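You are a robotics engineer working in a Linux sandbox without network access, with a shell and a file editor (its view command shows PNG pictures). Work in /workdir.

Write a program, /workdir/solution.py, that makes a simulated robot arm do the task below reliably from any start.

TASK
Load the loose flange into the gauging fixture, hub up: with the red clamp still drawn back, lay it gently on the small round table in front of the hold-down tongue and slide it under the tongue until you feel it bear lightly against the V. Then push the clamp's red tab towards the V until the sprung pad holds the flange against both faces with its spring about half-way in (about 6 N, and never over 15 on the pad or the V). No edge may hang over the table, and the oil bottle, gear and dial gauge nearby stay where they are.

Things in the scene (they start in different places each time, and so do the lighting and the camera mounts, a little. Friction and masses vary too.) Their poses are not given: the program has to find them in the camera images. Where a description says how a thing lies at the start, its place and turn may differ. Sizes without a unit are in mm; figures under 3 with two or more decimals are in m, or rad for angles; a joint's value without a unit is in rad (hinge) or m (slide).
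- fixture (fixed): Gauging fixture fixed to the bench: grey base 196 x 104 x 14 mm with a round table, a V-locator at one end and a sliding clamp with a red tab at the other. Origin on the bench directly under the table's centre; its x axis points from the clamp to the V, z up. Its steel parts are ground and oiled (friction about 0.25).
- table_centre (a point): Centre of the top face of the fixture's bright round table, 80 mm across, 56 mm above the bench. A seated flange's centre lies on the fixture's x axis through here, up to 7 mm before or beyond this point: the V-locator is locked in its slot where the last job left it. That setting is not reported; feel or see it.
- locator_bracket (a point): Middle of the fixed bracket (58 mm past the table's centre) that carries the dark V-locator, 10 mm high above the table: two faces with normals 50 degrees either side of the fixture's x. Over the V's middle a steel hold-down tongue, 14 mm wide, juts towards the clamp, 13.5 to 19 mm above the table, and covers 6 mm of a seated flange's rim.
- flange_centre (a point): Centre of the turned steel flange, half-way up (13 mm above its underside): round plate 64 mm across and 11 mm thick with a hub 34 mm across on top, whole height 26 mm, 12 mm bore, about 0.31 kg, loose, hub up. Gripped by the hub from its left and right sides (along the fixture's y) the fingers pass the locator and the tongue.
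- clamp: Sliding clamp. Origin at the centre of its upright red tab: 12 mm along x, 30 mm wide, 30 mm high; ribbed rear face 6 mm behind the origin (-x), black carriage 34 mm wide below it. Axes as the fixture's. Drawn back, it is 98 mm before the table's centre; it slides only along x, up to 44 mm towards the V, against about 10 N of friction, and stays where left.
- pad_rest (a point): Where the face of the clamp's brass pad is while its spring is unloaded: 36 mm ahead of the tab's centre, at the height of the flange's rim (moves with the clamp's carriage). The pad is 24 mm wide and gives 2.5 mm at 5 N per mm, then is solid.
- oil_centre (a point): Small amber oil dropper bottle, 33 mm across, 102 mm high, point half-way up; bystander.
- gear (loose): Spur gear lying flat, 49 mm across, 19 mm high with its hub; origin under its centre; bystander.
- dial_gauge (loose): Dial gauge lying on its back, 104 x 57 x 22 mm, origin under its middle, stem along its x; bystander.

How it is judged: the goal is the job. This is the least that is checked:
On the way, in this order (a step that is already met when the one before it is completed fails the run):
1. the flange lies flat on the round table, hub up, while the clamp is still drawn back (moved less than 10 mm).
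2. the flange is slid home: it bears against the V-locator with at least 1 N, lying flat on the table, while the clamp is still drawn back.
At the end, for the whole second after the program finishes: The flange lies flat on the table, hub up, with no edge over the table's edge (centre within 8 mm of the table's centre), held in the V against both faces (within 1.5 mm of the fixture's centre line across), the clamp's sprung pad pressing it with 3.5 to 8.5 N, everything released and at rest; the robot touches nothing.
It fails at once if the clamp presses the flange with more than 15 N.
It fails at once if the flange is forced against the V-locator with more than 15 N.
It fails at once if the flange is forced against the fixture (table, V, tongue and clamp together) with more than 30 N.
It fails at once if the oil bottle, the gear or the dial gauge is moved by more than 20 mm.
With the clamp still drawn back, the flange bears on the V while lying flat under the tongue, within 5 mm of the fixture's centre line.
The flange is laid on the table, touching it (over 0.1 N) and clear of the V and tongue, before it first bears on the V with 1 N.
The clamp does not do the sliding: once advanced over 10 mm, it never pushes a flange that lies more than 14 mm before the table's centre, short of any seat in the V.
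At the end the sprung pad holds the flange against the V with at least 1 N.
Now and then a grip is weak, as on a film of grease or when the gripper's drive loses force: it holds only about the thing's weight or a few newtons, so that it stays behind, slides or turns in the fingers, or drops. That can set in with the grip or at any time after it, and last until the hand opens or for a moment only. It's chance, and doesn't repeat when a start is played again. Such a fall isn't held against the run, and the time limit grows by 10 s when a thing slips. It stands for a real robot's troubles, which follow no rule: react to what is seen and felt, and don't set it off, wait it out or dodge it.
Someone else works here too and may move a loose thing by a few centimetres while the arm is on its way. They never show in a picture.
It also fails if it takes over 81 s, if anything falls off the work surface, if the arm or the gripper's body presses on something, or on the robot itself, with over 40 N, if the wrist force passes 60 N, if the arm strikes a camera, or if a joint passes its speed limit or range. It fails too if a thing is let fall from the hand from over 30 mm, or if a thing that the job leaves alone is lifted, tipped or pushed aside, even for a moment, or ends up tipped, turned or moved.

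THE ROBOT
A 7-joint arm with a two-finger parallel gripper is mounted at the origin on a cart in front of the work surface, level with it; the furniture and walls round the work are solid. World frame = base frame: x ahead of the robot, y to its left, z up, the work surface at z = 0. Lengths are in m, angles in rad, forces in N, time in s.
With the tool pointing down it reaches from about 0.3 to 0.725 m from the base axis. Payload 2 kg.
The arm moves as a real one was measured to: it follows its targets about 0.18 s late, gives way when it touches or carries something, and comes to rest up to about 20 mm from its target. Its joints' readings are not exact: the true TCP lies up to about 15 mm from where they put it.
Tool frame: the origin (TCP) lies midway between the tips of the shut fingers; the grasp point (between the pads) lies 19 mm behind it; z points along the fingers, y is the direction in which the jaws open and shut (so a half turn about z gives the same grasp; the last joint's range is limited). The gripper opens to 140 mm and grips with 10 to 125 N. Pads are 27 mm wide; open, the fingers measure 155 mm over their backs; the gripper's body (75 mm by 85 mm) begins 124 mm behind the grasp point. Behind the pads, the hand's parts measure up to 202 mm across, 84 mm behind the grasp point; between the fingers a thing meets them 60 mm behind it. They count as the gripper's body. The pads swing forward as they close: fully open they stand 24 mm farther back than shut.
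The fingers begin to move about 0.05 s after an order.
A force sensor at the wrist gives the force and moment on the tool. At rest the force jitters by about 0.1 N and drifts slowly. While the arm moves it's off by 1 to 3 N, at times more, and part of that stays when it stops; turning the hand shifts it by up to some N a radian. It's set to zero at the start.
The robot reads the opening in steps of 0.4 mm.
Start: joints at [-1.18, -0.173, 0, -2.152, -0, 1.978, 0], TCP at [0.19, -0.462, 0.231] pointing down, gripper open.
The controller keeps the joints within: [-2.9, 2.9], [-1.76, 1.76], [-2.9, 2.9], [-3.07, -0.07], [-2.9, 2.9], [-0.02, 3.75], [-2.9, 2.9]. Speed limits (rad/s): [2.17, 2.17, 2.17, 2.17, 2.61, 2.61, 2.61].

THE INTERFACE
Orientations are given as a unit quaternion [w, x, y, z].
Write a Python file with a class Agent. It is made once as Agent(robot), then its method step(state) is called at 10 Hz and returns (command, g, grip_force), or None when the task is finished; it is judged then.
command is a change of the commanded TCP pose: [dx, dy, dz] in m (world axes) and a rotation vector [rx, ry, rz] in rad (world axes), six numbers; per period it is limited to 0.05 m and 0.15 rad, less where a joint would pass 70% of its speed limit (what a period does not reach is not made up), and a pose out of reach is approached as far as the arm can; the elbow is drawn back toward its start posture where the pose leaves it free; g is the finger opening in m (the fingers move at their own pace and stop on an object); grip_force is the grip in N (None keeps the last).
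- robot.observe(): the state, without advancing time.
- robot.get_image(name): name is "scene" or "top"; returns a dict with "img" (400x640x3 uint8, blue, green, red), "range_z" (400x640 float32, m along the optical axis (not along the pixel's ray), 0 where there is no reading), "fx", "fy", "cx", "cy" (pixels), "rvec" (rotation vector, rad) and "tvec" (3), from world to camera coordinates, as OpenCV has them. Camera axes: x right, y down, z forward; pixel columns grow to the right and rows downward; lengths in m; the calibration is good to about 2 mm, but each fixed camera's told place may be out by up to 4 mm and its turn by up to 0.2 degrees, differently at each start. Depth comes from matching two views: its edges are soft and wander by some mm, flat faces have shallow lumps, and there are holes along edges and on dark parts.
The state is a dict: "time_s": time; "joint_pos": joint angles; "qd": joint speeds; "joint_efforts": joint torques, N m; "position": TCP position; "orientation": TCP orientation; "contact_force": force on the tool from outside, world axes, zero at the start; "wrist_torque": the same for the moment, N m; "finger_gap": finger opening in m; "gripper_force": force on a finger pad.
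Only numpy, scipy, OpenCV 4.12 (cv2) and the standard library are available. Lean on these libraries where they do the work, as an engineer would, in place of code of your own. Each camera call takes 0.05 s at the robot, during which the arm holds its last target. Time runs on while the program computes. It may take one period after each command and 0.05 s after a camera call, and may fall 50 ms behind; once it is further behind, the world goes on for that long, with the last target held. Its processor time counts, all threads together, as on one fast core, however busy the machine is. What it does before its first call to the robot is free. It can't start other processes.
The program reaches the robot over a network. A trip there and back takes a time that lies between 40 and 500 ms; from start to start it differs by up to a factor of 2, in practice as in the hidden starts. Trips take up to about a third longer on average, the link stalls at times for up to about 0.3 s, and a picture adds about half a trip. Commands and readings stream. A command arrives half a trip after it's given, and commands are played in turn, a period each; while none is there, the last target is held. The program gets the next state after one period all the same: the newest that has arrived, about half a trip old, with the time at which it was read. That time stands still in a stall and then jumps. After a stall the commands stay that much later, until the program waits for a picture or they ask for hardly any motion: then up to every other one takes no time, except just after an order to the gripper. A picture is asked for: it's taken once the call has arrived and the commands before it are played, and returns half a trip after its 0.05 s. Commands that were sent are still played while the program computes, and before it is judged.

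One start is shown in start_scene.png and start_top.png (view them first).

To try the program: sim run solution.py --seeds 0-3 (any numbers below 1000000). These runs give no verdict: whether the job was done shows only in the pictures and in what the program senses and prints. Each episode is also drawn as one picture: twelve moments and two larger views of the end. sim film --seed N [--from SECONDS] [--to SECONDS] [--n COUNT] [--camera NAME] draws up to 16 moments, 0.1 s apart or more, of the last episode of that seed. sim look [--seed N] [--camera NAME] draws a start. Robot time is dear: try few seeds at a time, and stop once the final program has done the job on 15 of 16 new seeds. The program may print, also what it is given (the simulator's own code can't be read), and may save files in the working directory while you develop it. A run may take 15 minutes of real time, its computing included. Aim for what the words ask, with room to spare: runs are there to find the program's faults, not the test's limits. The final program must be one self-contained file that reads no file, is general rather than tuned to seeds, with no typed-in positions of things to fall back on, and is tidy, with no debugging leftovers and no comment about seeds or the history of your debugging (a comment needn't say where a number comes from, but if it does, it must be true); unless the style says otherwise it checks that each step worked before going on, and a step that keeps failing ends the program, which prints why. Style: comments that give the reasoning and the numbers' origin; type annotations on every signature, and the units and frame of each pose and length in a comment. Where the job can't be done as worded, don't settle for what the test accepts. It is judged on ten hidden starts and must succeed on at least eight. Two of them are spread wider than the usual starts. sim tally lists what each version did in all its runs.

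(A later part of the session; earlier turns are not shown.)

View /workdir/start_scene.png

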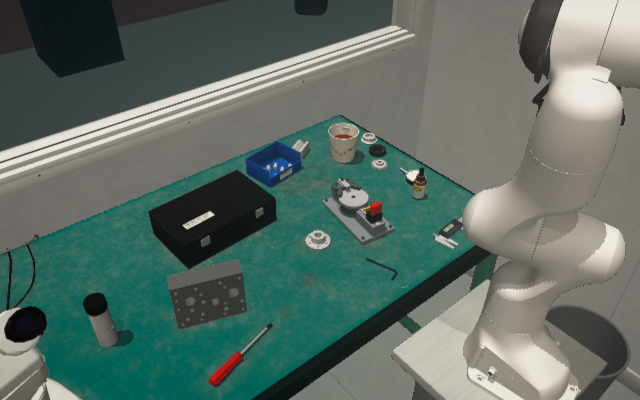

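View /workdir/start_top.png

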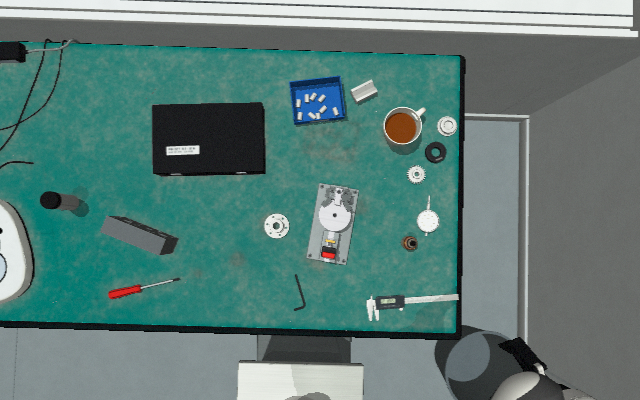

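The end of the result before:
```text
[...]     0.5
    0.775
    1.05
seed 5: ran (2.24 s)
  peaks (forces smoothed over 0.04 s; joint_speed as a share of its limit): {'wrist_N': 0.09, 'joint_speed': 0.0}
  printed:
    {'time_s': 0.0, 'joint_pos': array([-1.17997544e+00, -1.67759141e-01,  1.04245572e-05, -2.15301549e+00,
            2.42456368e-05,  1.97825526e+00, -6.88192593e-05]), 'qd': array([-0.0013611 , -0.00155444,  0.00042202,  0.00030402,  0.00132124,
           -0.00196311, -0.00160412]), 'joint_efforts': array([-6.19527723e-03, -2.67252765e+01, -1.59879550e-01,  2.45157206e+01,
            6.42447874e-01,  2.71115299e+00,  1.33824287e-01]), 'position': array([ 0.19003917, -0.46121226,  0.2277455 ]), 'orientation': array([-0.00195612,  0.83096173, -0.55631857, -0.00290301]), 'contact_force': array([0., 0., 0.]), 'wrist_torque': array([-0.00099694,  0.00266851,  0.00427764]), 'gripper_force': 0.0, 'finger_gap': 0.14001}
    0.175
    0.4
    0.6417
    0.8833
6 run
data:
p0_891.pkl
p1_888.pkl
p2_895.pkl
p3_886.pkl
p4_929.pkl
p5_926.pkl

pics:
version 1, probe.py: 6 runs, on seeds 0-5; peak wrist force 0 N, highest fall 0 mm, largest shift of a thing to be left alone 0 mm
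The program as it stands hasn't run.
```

```bash
cd /workdir; cat > v.py <<'E'
import pickle,glob,cv2,numpy as np
fs=sorted(glob.glob('data/p*.pkl'))
T=[];S=[]
for f in fs:
    d=pickle.load(open(f,'rb'))
    for n in('top0','scene0'):
        c=d[n];R=cv2.Rodrigues(np.array(c['rvec']))[0]
        print(n,c['fx'],c['cx'],c['cy'],(-R.T@c['tvec']).round(3),R[2].round(3))
    T.append(d['top0']['img']);S.append(d['scene0']['img'])
    print(np.nanstd((d['top0']['range_z']-d['top1']['range_z'])[240:300,180:250]), np.std(d['top0']['range_z'][270:310,200:280]),np.std(d['top0']['img'].astype(float)-d['top1']['img']))
g=lambda L:np.vstack([np.hstack(L[i:i+2]) for i in (0,2,4)])
cv2.imwrite('t.png',g(T));cv2.imwrite('s.png',g(S))
E
python3 v.py
```

View /workdir/t.png

View /workdir/s.png

```text
top0 547.9160204426181 316.28523085469413 200.4990928426774 [ 0.48  -0.017  1.414] [ 0.06   0.002 -0.998]
scene0 542.3702637303867 322.6258971692881 193.24794387723358 [-0.29   0.683  0.943] [ 0.602 -0.505 -0.618]
0.14386216 0.08231633 2.7159932762787506
top0 547.9160204426181 316.28523085469413 200.4990928426774 [ 0.496 -0.01   1.388] [ 0.039 -0.008 -0.999]
scene0 542.3702637303867 322.6258971692881 193.24794387723358 [-0.27   0.702  0.937] [ 0.61  -0.499 -0.615]
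0.12950833 0.07700327 2.7264133605041523
top0 547.9160204426181 316.28523085469413 200.4990928426774 [ 0.496 -0.017  1.41 ] [ 0.047  0.004 -0.999]
scene0 542.3702637303867 322.6258971692881 193.24794387723358 [-0.281  0.694  0.947] [ 0.607 -0.502 -0.616]
0.12613218 0.074219555 2.6413004423963153
top0 547.9160204426181 316.28523085469413 200.4990928426774 [4.94e-01 1.00e-03 1.39e+00] [ 0.064 -0.001 -0.998]
scene0 542.3702637303867 322.6258971692881 193.24794387723358 [-0.286  0.685  0.932] [ 0.597 -0.514 -0.616]
0.120331675 0.10294005 2.638250432048439
top0 547.9160204426181 316.28523085469413 200.4990928426774 [ 0.471 -0.011  1.414] [ 0.072 -0.004 -0.997]
scene0 542.3702637303867 322.6258971692881 193.24794387723358 [-0.28   0.711  0.934] [ 0.62  -0.509 -0.596]
0.122592635 0.08575593 2.809367919882779
top0 547.9160204426181 316.28523085469413 200.4990928426774 [ 0.498 -0.012  1.385] [ 0.066 -0.009 -0.998]
scene0 542.3702637303867 322.6258971692881 193.24794387723358 [-0.274  0.705  0.957] [ 0.596 -0.507 -0.622]
0.120204166 0.08409851 2.7138006448513603
```

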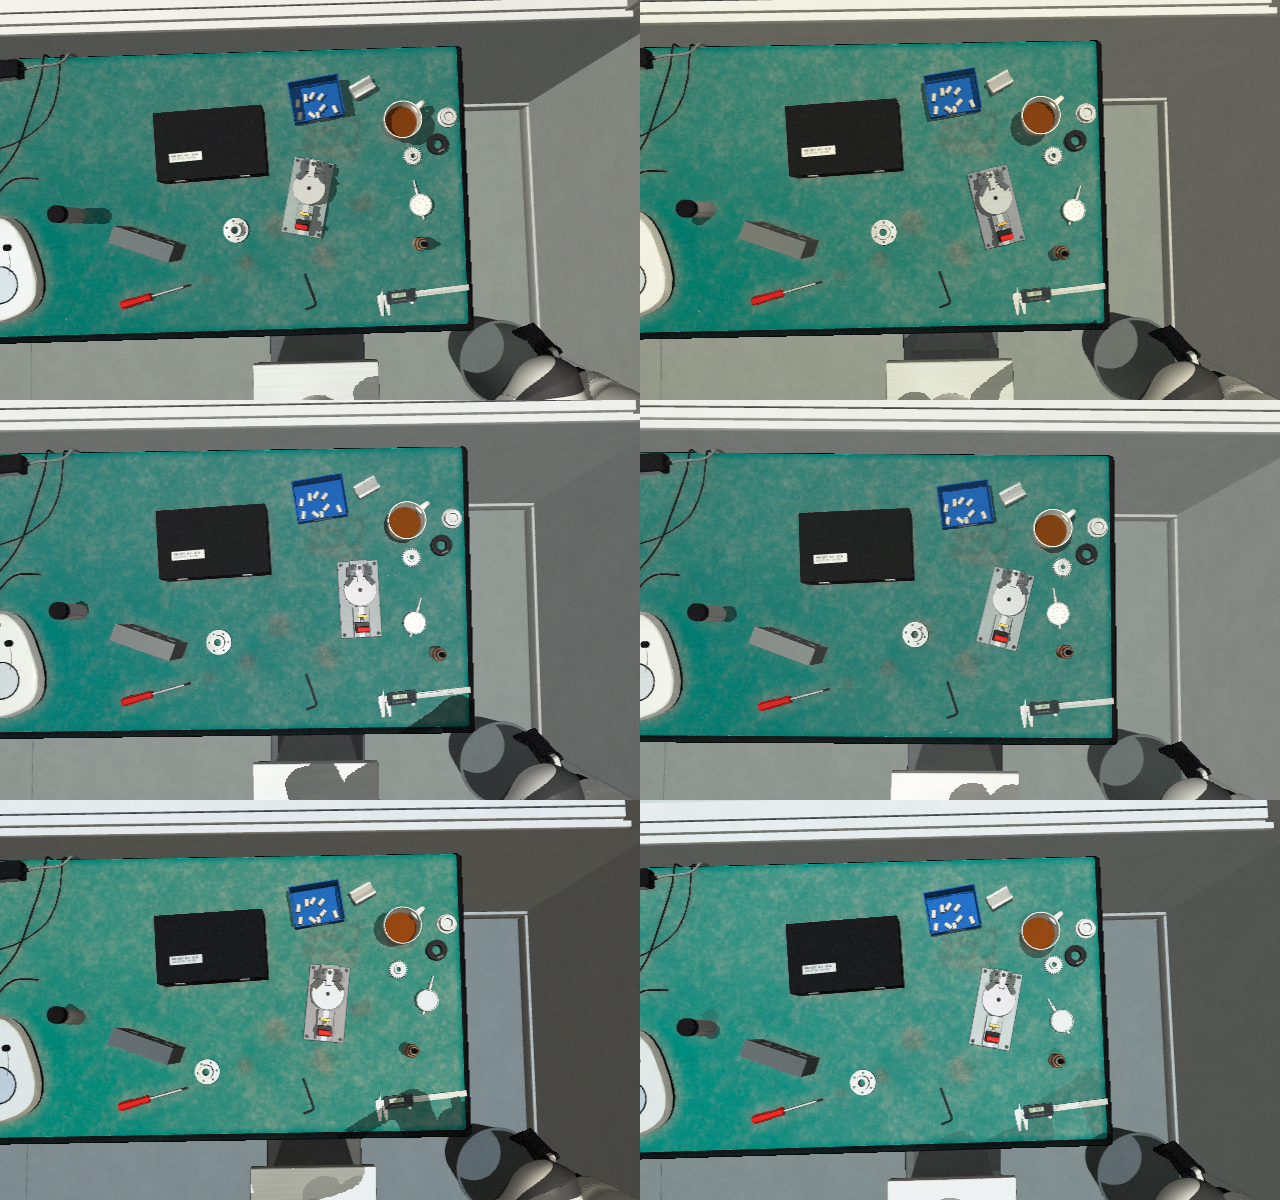

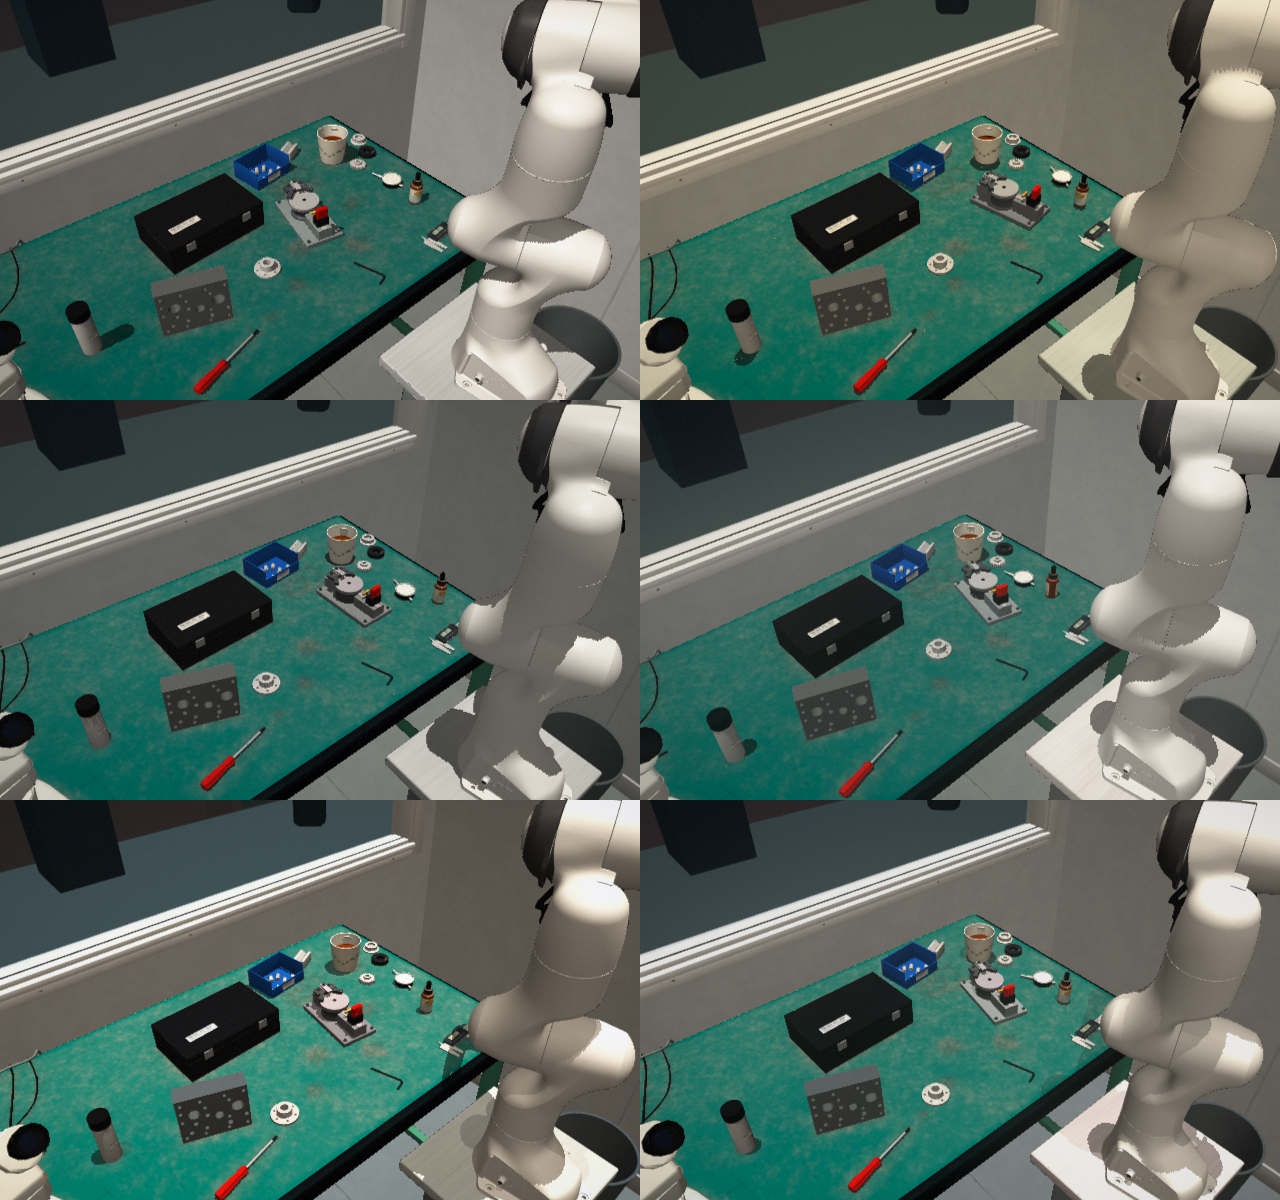

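```bash
cd /workdir; cat > v2.py <<'E'
import pickle,glob,cv2,numpy as np
fs=sorted(glob.glob('data/p*.pkl'))
def cloud(c):
    R=cv2.Rodrigues(np.array(c['rvec']))[0];z=c['range_z'];v,u=np.indices(z.shape)
    P=np.dstack([(u-c['cx'])/c['fx']*z,(v-c['cy'])/c['fy']*z,z]);W=(P-c['tvec'])@R;W[z==0]=np.nan;return W
def proj(c,p): return cv2.projectPoints(np.array([p],float),np.array(c['rvec']),np.array(c['tvec']),np.array([[c['fx'],0,c['cx']],[0,c['fy'],c['cy']],[0,0,1]]),None)[0].ravel()
rows=[]
for f,(u,v),(a,b) in zip(fs[:3],[(309,188),(356,198),(360,190)],[(235,230),(243,232),(218,242)]):
    d=pickle.load(open(f,'rb'));row=[]
    W=cloud(d['top0']);p=np.nanmedian(W[v-4:v+4,u-4:u+4].reshape(-1,3),0);print(p)
    for n in('top0','scene0'):
        c=d[n];W=cloud(c);x,y=proj(c,p-[.02,0,.01]).astype(int)
        sl=np.s_[y-48:y+48,x-40:x+40]
        row.append(cv2.resize(c['img'][sl],None,fx=5,fy=5,interpolation=cv2.INTER_CUBIC))
        h=cv2.applyColorMap(np.clip(np.nan_to_num(W[...,2][sl]+.01)*2300,0,255).astype(np.uint8),cv2.COLORMAP_TURBO);h[np.isnan(W[...,2][sl])]=0
        row.append(cv2.resize(h,None,fx=5,fy=5,interpolation=0))
    rows.append(np.hstack(row))
cv2.imwrite('t.png',np.vstack(rows))
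d=pickle.load(open(fs[0],'rb'));W=cloud(d['top0']);np.set_printoptions(linewidth=250)
print((W[216:246,221:251,2]*1000).round(0)[::2,::1])
W=cloud(d['top1']);print((W[216:246,221:251,2]*1000).round(0)[::2,::1])
E
python3 v2.py; sim look --seed 2 --camera foo
```

View /workdir/t.png

```text
[0.59559782 0.00494413 0.05394784]
[ 0.55352438 -0.1165625   0.05226496]
[ 0.58548348 -0.11964978  0.05527066]
[[ 3.  3.  2.  1. -0.  1.  2. -3. -1. -1. -2. -3.  3.  1.  0.  3.  2. -2.  2.  1. -1. -3.  1. -6. -2. -1.  0. -5. -9.  1.]
 [-2. -4. -2. -0.  4.  1.  1. -5. -1.  1.  5. -2.  3.  2.  3.  3.  1. -1.  2.  1. -5. -2.  4. -2. -5. -3. -7. -9. -2. -3.]
 [ 8. -7.  1.  5.  2.  5.  4.  1. -4.  6.  7.  8. -1. nan  3.  7.  5.  8. 10.  3. -0. -3.  2. -2.  2. -5. -1.  0. -4. -6.]
 [ 4.  4.  1.  3.  6.  5.  2.  6.  5.  3.  4. 11. 13. 11.  9. 14.  8.  8.  6.  5.  7.  7.  7.  2.  2.  1.  0.  0. -2. -5.]
 [-1.  3.  0.  4.  0.  4.  5. 10.  6. 13. 13. 21. 17. 15. 23. 19. 20. 21. 15.  9. 13.  8.  3.  3.  7.  9. -2.  1. -1. -4.]
 [ 0.  4.  4.  1.  5.  6.  9.  8. 15. 18. 21. 20. 19. 18. 16. 21. 16. 18. 22. 24. 13. 16. 10. 14.  5.  8.  5.  2.  1. -2.]
 [-1. -1.  2.  4.  6. 12. 11. 15. 17. 20. 26. 20. 21. 10.  9.  6.  3.  8. 12. 19. 26. 21. 19. 14. 11.  7.  6.  7.  8.  0.]
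 [ 4.  0.  3.  4.  2. 12. 11. 15. 24. 26. 21. 17. 16. 11. 11.  2.  5.  4. 11. 15. 15. 21. 22. 12. 12. 10.  5.  4.  4. -0.]
 [ 4.  3.  5.  2.  8.  7. 14. 16. 24. 26. 25. 21. 19. 17. 10.  6.  7. 11. 10. 17. 23. 15. 21. 15.  5.  7.  4.  8.  3.  8.]
 [ 5.  3.  4. 13. 12. nan  6. 10. 22. 13. 20. 20. 18. 20. 16. 20. 22. 24. 22. 20. 14. 15. 12.  7.  5. 10.  9.  1.  1. -6.]
 [ 2.  2.  2.  0.  9.  7. 10. 11.  5. 15. 13.  9. 16. 18. 13. 17. 13. 13.  8. 11.  9.  8.  7.  9.  8.  0.  2.  3.  1.  0.]
 [ 3.  3.  3.  7.  3. -1.  5.  1.  3.  3. 15. 10. 10.  4.  7.  5.  4.  6.  8. -0.  8.  9.  6.  0. -1. -3.  8.  1. -3.  1.]
 [-4. -8.  4.  4.  4. -1.  1.  2.  7.  4.  3.  4.  2.  4.  5.  4.  4.  4.  0. -1.  0.  4. -3. -2. -6.  1. -4.  2. -0. -1.]
 [ 6.  1. -2. -3.  2.  1. -3. -6. -6.  1. -2. -6.  2.  3. -1. -5.  3. -7. -3. -0. -3.  0.  1.  0. -4.  1. -3.  3. -3. -1.]
 [ 0. -0. -8. -3. -5. -7. -5. -4. -9. -2. -4. -2. -4. -5. -2. -4.  0. -3. -2. -0. -6. -3. -2. -6. -1. -2. -6.  7.  4.  1.]]
[[-5.  1. -1. -7. -3. -0.  6.  2.  6. -2.  4. -4. -7. -1. -2. -1. -4.  3. -2.  1.  0. -2. nan  1. -0. -5. -1.  1. -1. -3.]
 [-7. -0. -3. -2.  1. -1.  4. -1. -0.  3. -2.  1.  5.  1. -2.  2.  4.  3.  4.  3.  5.  3.  3.  2. -1.  3. -3. -6. -2.  3.]
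 [ 3.  3. -3.  2.  3.  1.  4.  1.  5. 10.  7. -0. 10.  6.  5. 10. 15.  9.  8.  3.  3. -4.  2.  2.  0. -8. -2. -3. -5. -2.]
 [-6.  3.  0.  2.  3.  7.  7.  7.  7.  9. 15.  9. 16. 19. 17. 15. 13. 10. 11. 13. 14. 10.  8.  5.  2.  4. -0.  0. -1.  4.]
 [-2.  5.  7.  1.  6.  5.  7. 10. 21. 15. 23. 21. 18. 22. 22. 24. 20. 19. 25. 18. 15. 13. 10.  6.  6.  6.  5. -3. -2. -4.]
 [ 1.  1.  6.  8. 12.  7. 19. 11. 15. 21. 19. 22. 18. 13. 16. 12. 13. 11. nan 22. 18. 17. 21.  8.  4.  4.  3.  4. -2.  1.]
 [ 3.  2. 10.  6.  9.  9. 19. 21. 24. 26. 24. 19. 15.  7.  4.  4.  7.  5. 14. 16. 19. 19. 20. 13. 11.  4.  9.  7.  4.  3.]
 [ 3.  5.  4.  8. 16. 17. 19. 22. 23. 19. 23. 19. 18.  9.  9.  1.  2. 11. 15. 18. 18. 22. 20. 11.  9. 11.  2.  7.  4. -1.]
 [ 2.  6.  8.  7. 10.  7. 13. 16. 19. 21. 22. 20. 25. 21. 19. 17. 16. 16. 24. 22. 18. 16. 13. 10.  6.  1. -2.  7.  2.  1.]
 [ 4.  2.  8.  3.  8. 10. 11. 12. 13. 17. 29. 24. 25. 21. 23. 22. 22. 20. 21. 21. 14. 10.  9.  3.  9.  2.  6.  7.  1. -1.]
 [ 1.  3.  8.  2.  6.  7.  9.  6.  7. 11. 15. 11. 10. 17. 19. 16. 18. 16. 10.  7.  6. 11.  3. 10. -1.  5.  3.  0.  2.  4.]
 [-2.  5.  4.  2.  6.  2.  7.  8.  5. 11. 14.  5. 10.  8.  5.  3. 16.  6.  0.  3.  3.  3.  6.  3.  2.  6. -7.  3.  7. -0.]
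 [ 3.  3. -2. 11.  2.  2.  4.  8.  6.  4.  4.  6. 10.  8. 10.  5. 12.  7. -0.  1. -3. -2.  1.  2. -0.  2. -4. -1. -1.  1.]
 [ 4. -1.  5. -1. -2.  1. -4. -2.  2.  2.  2.  2. -5.  3.  1.  1.  6.  5.  2.  1. -5. -4.  4. -3. -1. -1. -1. -2. -8.  6.]
 [-0.  0.  6. -2.  4. -2.  4. -4.  1. -8.  5. -5. -3. -2.  1. -0. -2.  1.  1.  1. -1.  1. -2. -2.  3.  2. -3.  2. -2. -2.]]
refused: cameras: scene, top
```

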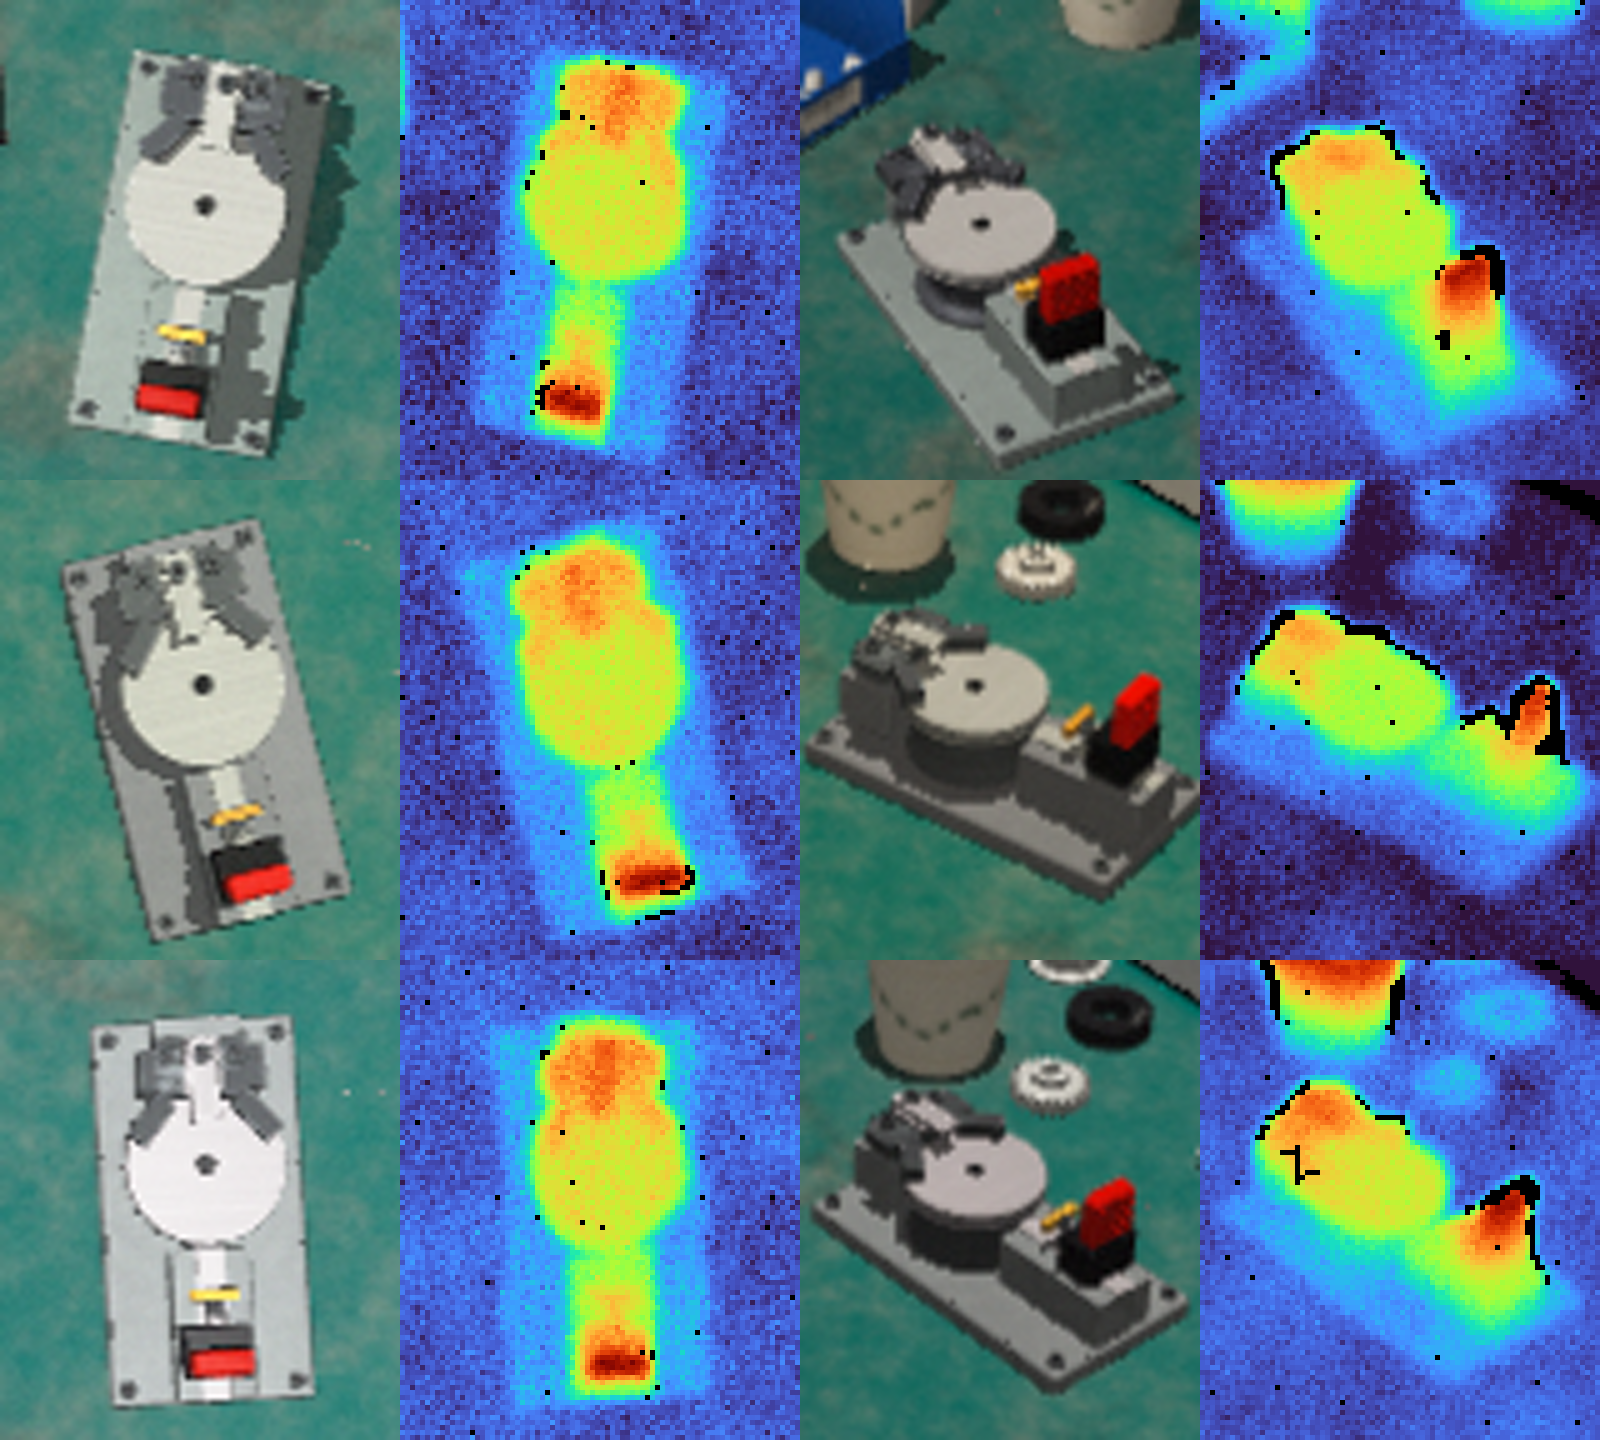

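```bash
cd /workdir; cat > vis.py <<'E'
import numpy as np, cv2
from scipy import ndimage, optimize
from scipy.spatial.transform import Rotation as Rot
class View:
    def __init__(s,c):
        s.img=c['img'];s.z=c['range_z'];s.R=cv2.Rodrigues(np.asarray(c['rvec'],float))[0];s.o=-s.R.T@np.asarray(c['tvec'],float).ravel()
        s.f=np.array([c['fx'],c['fy']]);s.c=np.array([c['cx'],c['cy']])
    def project(s,p):
        q=(np.asarray(p)-s.o)@s.R.T
        return q[...,:2]/q[...,2:]*s.f+s.c
    def rays(s,uv):
        a=(np.asarray(uv,float)-s.c)/s.f
        return np.concatenate([a,np.ones_like(a[...,:1])],-1)@s.R
    def onplane(s,uv,z):
        r=s.rays(uv);return s.o+r*((z-s.o[2])/r[...,2:])
    def cloud(s):
        v,u=np.indices(s.z.shape);W=s.o+s.rays(np.dstack([u,v]))*s.z[...,None];W[s.z==0]=np.nan;return W
    def rect(s,c,yaw,hx,hy,res=.001):
        x,y=np.meshgrid(np.arange(hx,-hx-1e-9,-res),np.arange(hy,-hy-1e-9,-res),indexing='ij')
        P=np.dstack([c[0]+x*np.cos(yaw)-y*np.sin(yaw),c[1]+x*np.sin(yaw)+y*np.cos(yaw),x*0+c[2]])
        uv=s.project(P).astype(np.float32)
        return cv2.remap(s.img,uv,None,cv2.INTER_CUBIC)
def rough(v):
    W=v.cloud();I=v.img.astype(float);b,g,r=I.transpose(2,0,1);z=W[...,2]
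    red=(r>2.2*g)&(r>2.2*b)&(r>60)&(z>.06)&(z<.13)
    n,l,st,ce=cv2.connectedComponentsWithStats(red.astype(np.uint8))
    best=None
    for k in range(1,n):
        if st[k,4]<20: continue
        p=v.onplane(ce[k],.105)
        for yaw in np.radians(np.arange(-180,180,2)):
            c=p+[.098*np.cos(yaw),.098*np.sin(yaw),0];c[2]=.056
            a=np.linspace(0,6.28,24);P=np.vstack([c+np.c_[rr*np.cos(a),rr*np.sin(a),0*a] for rr in(.015,.028,.036)]);uv=v.project(P).round().astype(int)
            uv=np.clip(uv,0,[639,399]);sc=np.mean((abs(z[uv[:,1],uv[:,0]]-.056)<.012)*g[uv[:,1],uv[:,0]])
            if best is None or sc>best[0]: best=(sc,c,yaw,p)
    m=((r>.75*g)&(g>110)&~(z>.04)&(z>-.02)).astype(np.uint8)
    m=cv2.morphologyEx(m,cv2.MORPH_CLOSE,np.ones((3,3)))
    fl=None
    for c in cv2.findContours(m,cv2.RETR_EXTERNAL,1)[0]:
        (u,w),R=cv2.minEnclosingCircle(c);A=cv2.contourArea(c)
        if 11.3<R<14.5 and A>.7*np.pi*R*R and m[int(round(w)),int(round(u))]==0: fl=v.onplane([u,w],.011)
    return best[1],best[2],fl
if __name__=='__main__':
    import glob,pickle
    rows=[]
    for f in sorted(glob.glob('data/p*.pkl')):
        d=pickle.load(open(f,'rb'));v=View(d['top0']);c,yaw,fl=rough(v);print(c,np.degrees(yaw),fl)
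        s=View(d['scene0'])
        rows.append(np.vstack([v.rect(c-.025*np.array([np.cos(yaw),np.sin(yaw),0]),yaw,.11,.06,.0005),v.rect(fl,0,.05,.06,.0005),s.rect(fl,0,.05,.06,.0005),s.rect(c,yaw,.07,.06,.0005)]))
    cv2.imwrite('t.png',np.hstack(rows))
E
python3 vis.py
```

View /workdir/t.png

```text
[0.59427221 0.00491939 0.056     ] -10.0 [0.4969268  0.19604382 0.011     ]
[ 0.55460315 -0.11331762  0.056     ] 12.000000000000002 [0.47453084 0.16329863 0.011     ]
[ 0.5857716  -0.12117975  0.056     ] 0.0 [0.45927872 0.23914732 0.011     ]
[ 0.5821103  -0.13017639  0.056     ] -16.0 None
Traceback (most recent call last):
  File "/workdir/vis.py", line 49, in <module>
    rows.append(np.vstack([v.rect(c-.025*np.array([np.cos(yaw),np.sin(yaw),0]),yaw,.11,.06,.0005),v.rect(fl,0,.05,.06,.0005),s.rect(fl,0,.05,.06,.0005),s.rect(c,yaw,.07,.06,.0005)]))
                                                                                                  ~~~~~~^^^^^^^^^^^^^^^^^^^^
  File "/workdir/vis.py", line 20, in rect
    P=np.dstack([c[0]+x*np.cos(yaw)-y*np.sin(yaw),c[1]+x*np.sin(yaw)+y*np.cos(yaw),x*0+c[2]])
                 ~^^^
TypeError: 'NoneType' object is not subscriptable
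```

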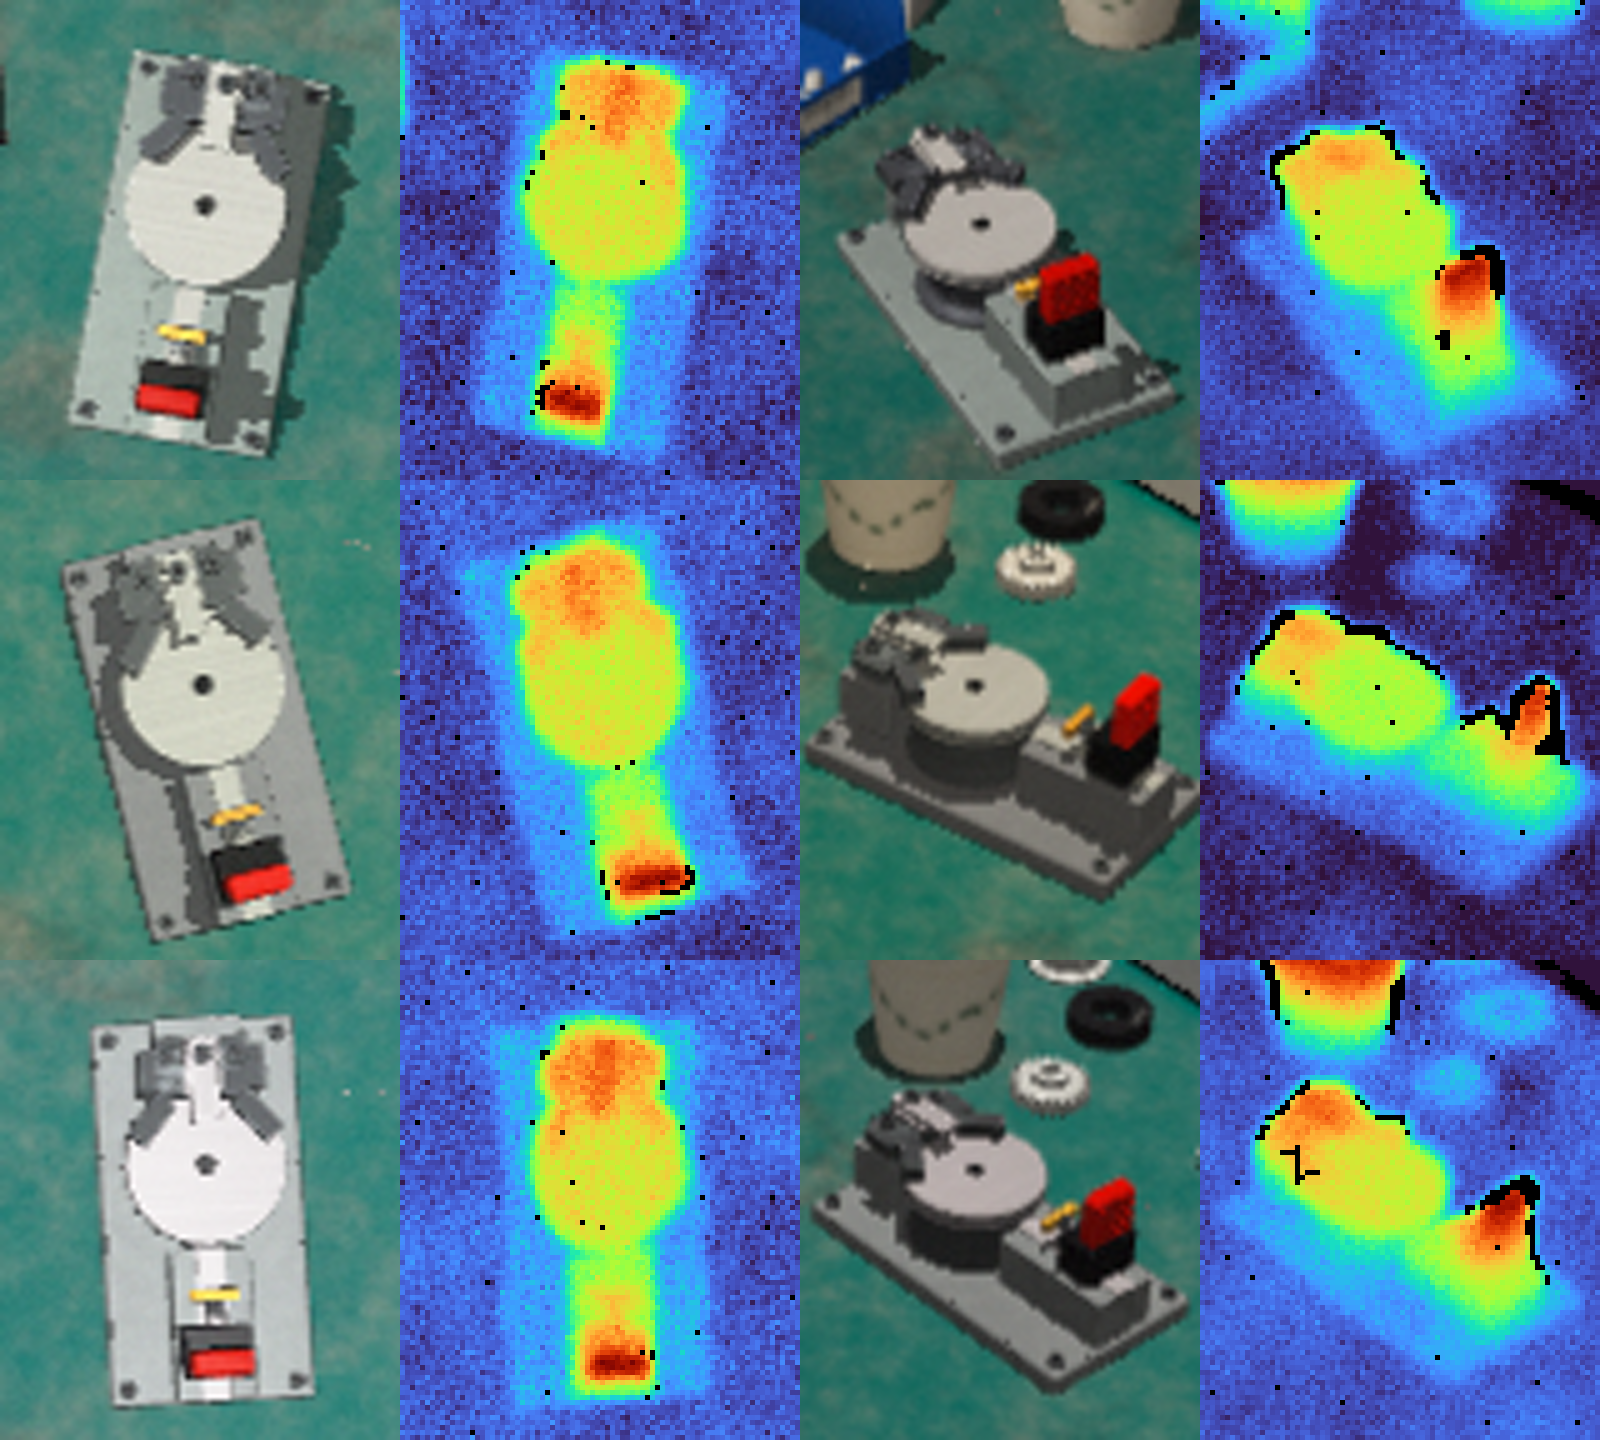

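```bash
cd /workdir; sed -i 's/ and m\[int(round(w)),int(round(u))\]==0:/ and u<300:/' vis.py; python3 vis.py; cp t.png t1.png
sed '/^if __name__/,$d' vis.py > probe2.py; cat >> probe2.py <<'E'
import pickle,os
class Agent:
    def __init__(s,r): s.r=r;s.g=s.run();s.log=[];s.pics=[];s.gap=.14;s.tag=''
    def step(s,st):
        s.st=st
        try: c=next(s.g)
        except StopIteration:
            pickle.dump((s.log,s.pics),open(f'data/q{len(os.listdir("data"))}.pkl','wb'));return None
        s.log.append((s.tag,st,s.p.copy(),s.Rc.as_rotvec()));return c,s.gap,30
    def go(s,p,T,yaw=None,smooth=True,stop=None):
        p0=s.p.copy();n=int(T*10);dr=np.zeros(3) if yaw is None else (Rot.from_euler('xz',[np.pi,yaw])*s.Rc.inv()).as_rotvec();a0=0
        for i in range(1,n+1):
            a=i/n
            if smooth:a=(1-np.cos(np.pi*a))/2
            d=(np.array(p)-p0)*(a-a0);w=dr*(a-a0);a0=a;s.p=s.p+d;s.Rc=Rot.from_rotvec(w)*s.Rc
            yield np.r_[d,w]
            if stop and stop(): return
    def wait(s,T): yield from s.go(s.p,T)
    def pic(s): s.pics.append((s.r.get_image('top'),s.r.get_image('scene'),s.r.observe()))
    def run(s):
        s.p=s.st['position'].copy();q=s.st['orientation'];s.Rc=Rot.from_quat(q,scalar_first=True)
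        s.pic();c,yaw,fl=rough(View(s.pics[0][0]));print(c,yaw,fl)
        s.gap=.07;s.tag='fly'
        yield from s.go([.45,-.15,.22],1.8,yaw);yield from s.go([fl[0],fl[1],.15],1.8)
        yield from s.go([fl[0],fl[1],.06],1.2);yield from s.wait(1.2);s.pic()
        s.gap=0;s.tag='side';yield from s.go(s.p+[0,-.07,-.02],1.2);yield from s.wait(.8);s.pic()
        s.tag='touch';f0=s.st['contact_force'][2]
        yield from s.go(s.p-[0,0,.08],8,smooth=False,stop=lambda:s.st['contact_force'][2]-f0>8)
        yield from s.wait(.8);s.pic()
        s.tag='up';yield from s.go(s.p+[0,0,.16],1.5)
        yield from s.go([c[0],c[1],.13],1.5);yield from s.wait(1);s.pic()
        s.tag='ramp'
        yield from s.go(s.p+[.015,0,0],3,smooth=False);yield from s.wait(.8);yield from s.go(s.p-[.015,0,0],3,smooth=False);yield from s.wait(.8)
E
sim run probe2.py --seeds 0; ls data pics
```

View /workdir/t1.png

```text
[0.59427221 0.00491939 0.056     ] -10.0 [0.4969268  0.19604382 0.011     ]
[ 0.55460315 -0.11331762  0.056     ] 12.000000000000002 [0.47453084 0.16329863 0.011     ]
[ 0.5857716  -0.12117975  0.056     ] 0.0 [0.45927872 0.23914732 0.011     ]
[ 0.5821103  -0.13017639  0.056     ] -16.0 None
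seed 0: stopped at 2.30 s: the program stopped with an error, or used up its computing time (2.3 s, 0.09 s of it while the program computed)
  peaks (forces smoothed over 0.04 s; joint_speed as a share of its limit): {'wrist_N': 1.23, 'joint_speed': 0.22}
  printed:
    Traceback (most recent call last):
      File "/workdir/probe2.py", line 48, in step
        try: c=next(s.g)
               ~~~~^^^^^
      File "/workdir/probe2.py", line 66, in run
        yield from s.go([.45,-.15,.22],1.8,yaw);yield from s.go([fl[0],fl[1],.15],1.8)
                                                                 ~~^^^
    TypeError: 'NoneType' object is not subscriptable
    [ 0.5821103  -0.13017639  0.056     ] -0.2792526803190927 None
seed 0 drawn, picture: /workdir/pics/film_7_0.png
1 run
data:
p0_891.pkl
p1_888.pkl
p2_895.pkl
p3_886.pkl
p4_929.pkl
p5_926.pkl

pics:
film_7_0.png
Traceback (most recent call last):
  File "/workdir/vis.py", line 49, in <module>
    rows.append(np.vstack([v.rect(c-.025*np.array([np.cos(yaw),np.sin(yaw),0]),yaw,.11,.06,.0005),v.rect(fl,0,.05,.06,.0005),s.rect(fl,0,.05,.06,.0005),s.rect(c,yaw,.07,.06,.0005)]))
                                                                                                  ~~~~~~^^^^^^^^^^^^^^^^^^^^
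  File "/workdir/vis.py", line 20, in rect
    P=np.dstack([c[0]+x*np.cos(yaw)-y*np.sin(yaw),c[1]+x*np.sin(yaw)+y*np.cos(yaw),x*0+c[2]])
                 ~^^^
TypeError: 'NoneType' object is not subscriptable
```

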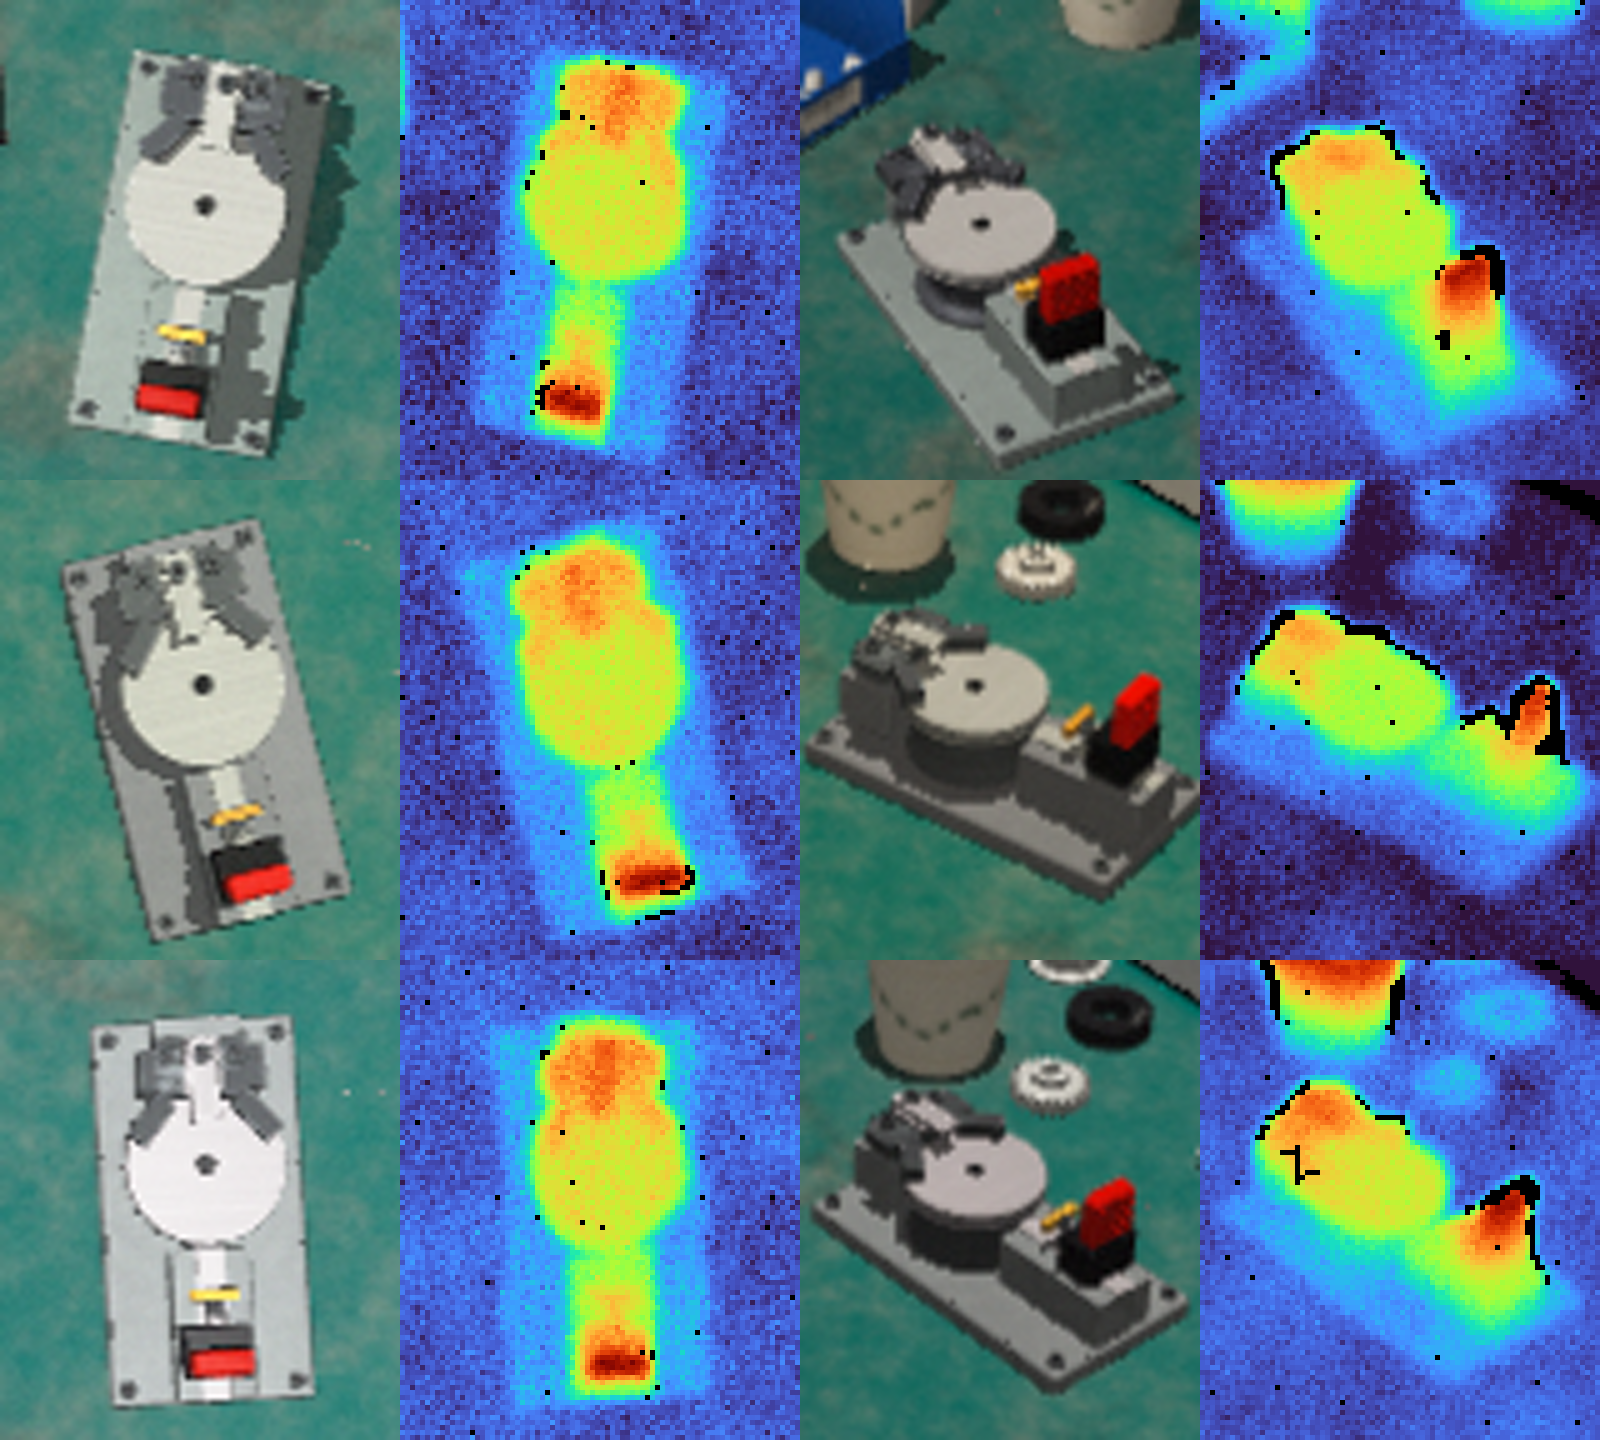

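```bash
cd /workdir; python3 - <<'E'
s=open('vis.py').read()
a=s.index("    m=((r>.75*g)");b=s.index("    return best[1]")
s=s[:a]+'''    yy,xx=np.mgrid[-18:19,-18:19];rr=np.hypot(xx,yy);T=((rr<12.6)&(rr>2.4)).astype(np.float32)
    M=cv2.matchTemplate(r.astype(np.float32),T,cv2.TM_CCOEFF_NORMED);M[:,300:]=0
    _,sc,_,(u,w)=cv2.minMaxLoc(M);fl=v.onplane([u+18,w+18],.011)
'''+s[b:]
open('vis.py','w').write(s)
p=open('probe2.py').read()
open('probe2.py','w').write(s[:s.index('if __name__')]+p[p.index('import pickle,os'):])
E
python3 vis.py && sim run probe2.py --seeds 0; ls data pics
```

View /workdir/t.png

```text
[0.59427221 0.00491939 0.056     ] -10.0 [0.49570668 0.19672972 0.011     ]
[ 0.55460315 -0.11331762  0.056     ] 12.000000000000002 [0.47417167 0.1641902  0.011     ]
[ 0.5857716  -0.12117975  0.056     ] 0.0 [0.45894794 0.23955381 0.011     ]
[ 0.5821103  -0.13017639  0.056     ] -16.0 [0.49702159 0.10269026 0.011     ]
[ 0.58599905 -0.04429645  0.056     ] -6.000000000000001 [0.39744865 0.26480539 0.011     ]
[ 0.58582648 -0.12341306  0.056     ] -12.000000000000002 [0.39271193 0.21697544 0.011     ]
seed 0: ran (28.88 s, 0.07 s of it while the program computed)
  peaks (forces smoothed over 0.04 s; joint_speed as a share of its limit): {'wrist_N': 10.87, 'joint_speed': 0.22}
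  printed:
    [ 0.5821103  -0.13017639  0.056     ] -0.2792526803190927 [0.49702159 0.10269026 0.011     ]
seed 0 drawn, picture: /workdir/pics/film_8_0.png
1 run
data:
p0_891.pkl
p1_888.pkl
p2_895.pkl
p3_886.pkl
p4_929.pkl
p5_926.pkl
q6.pkl

pics:
film_7_0.png
film_8_0.png
```

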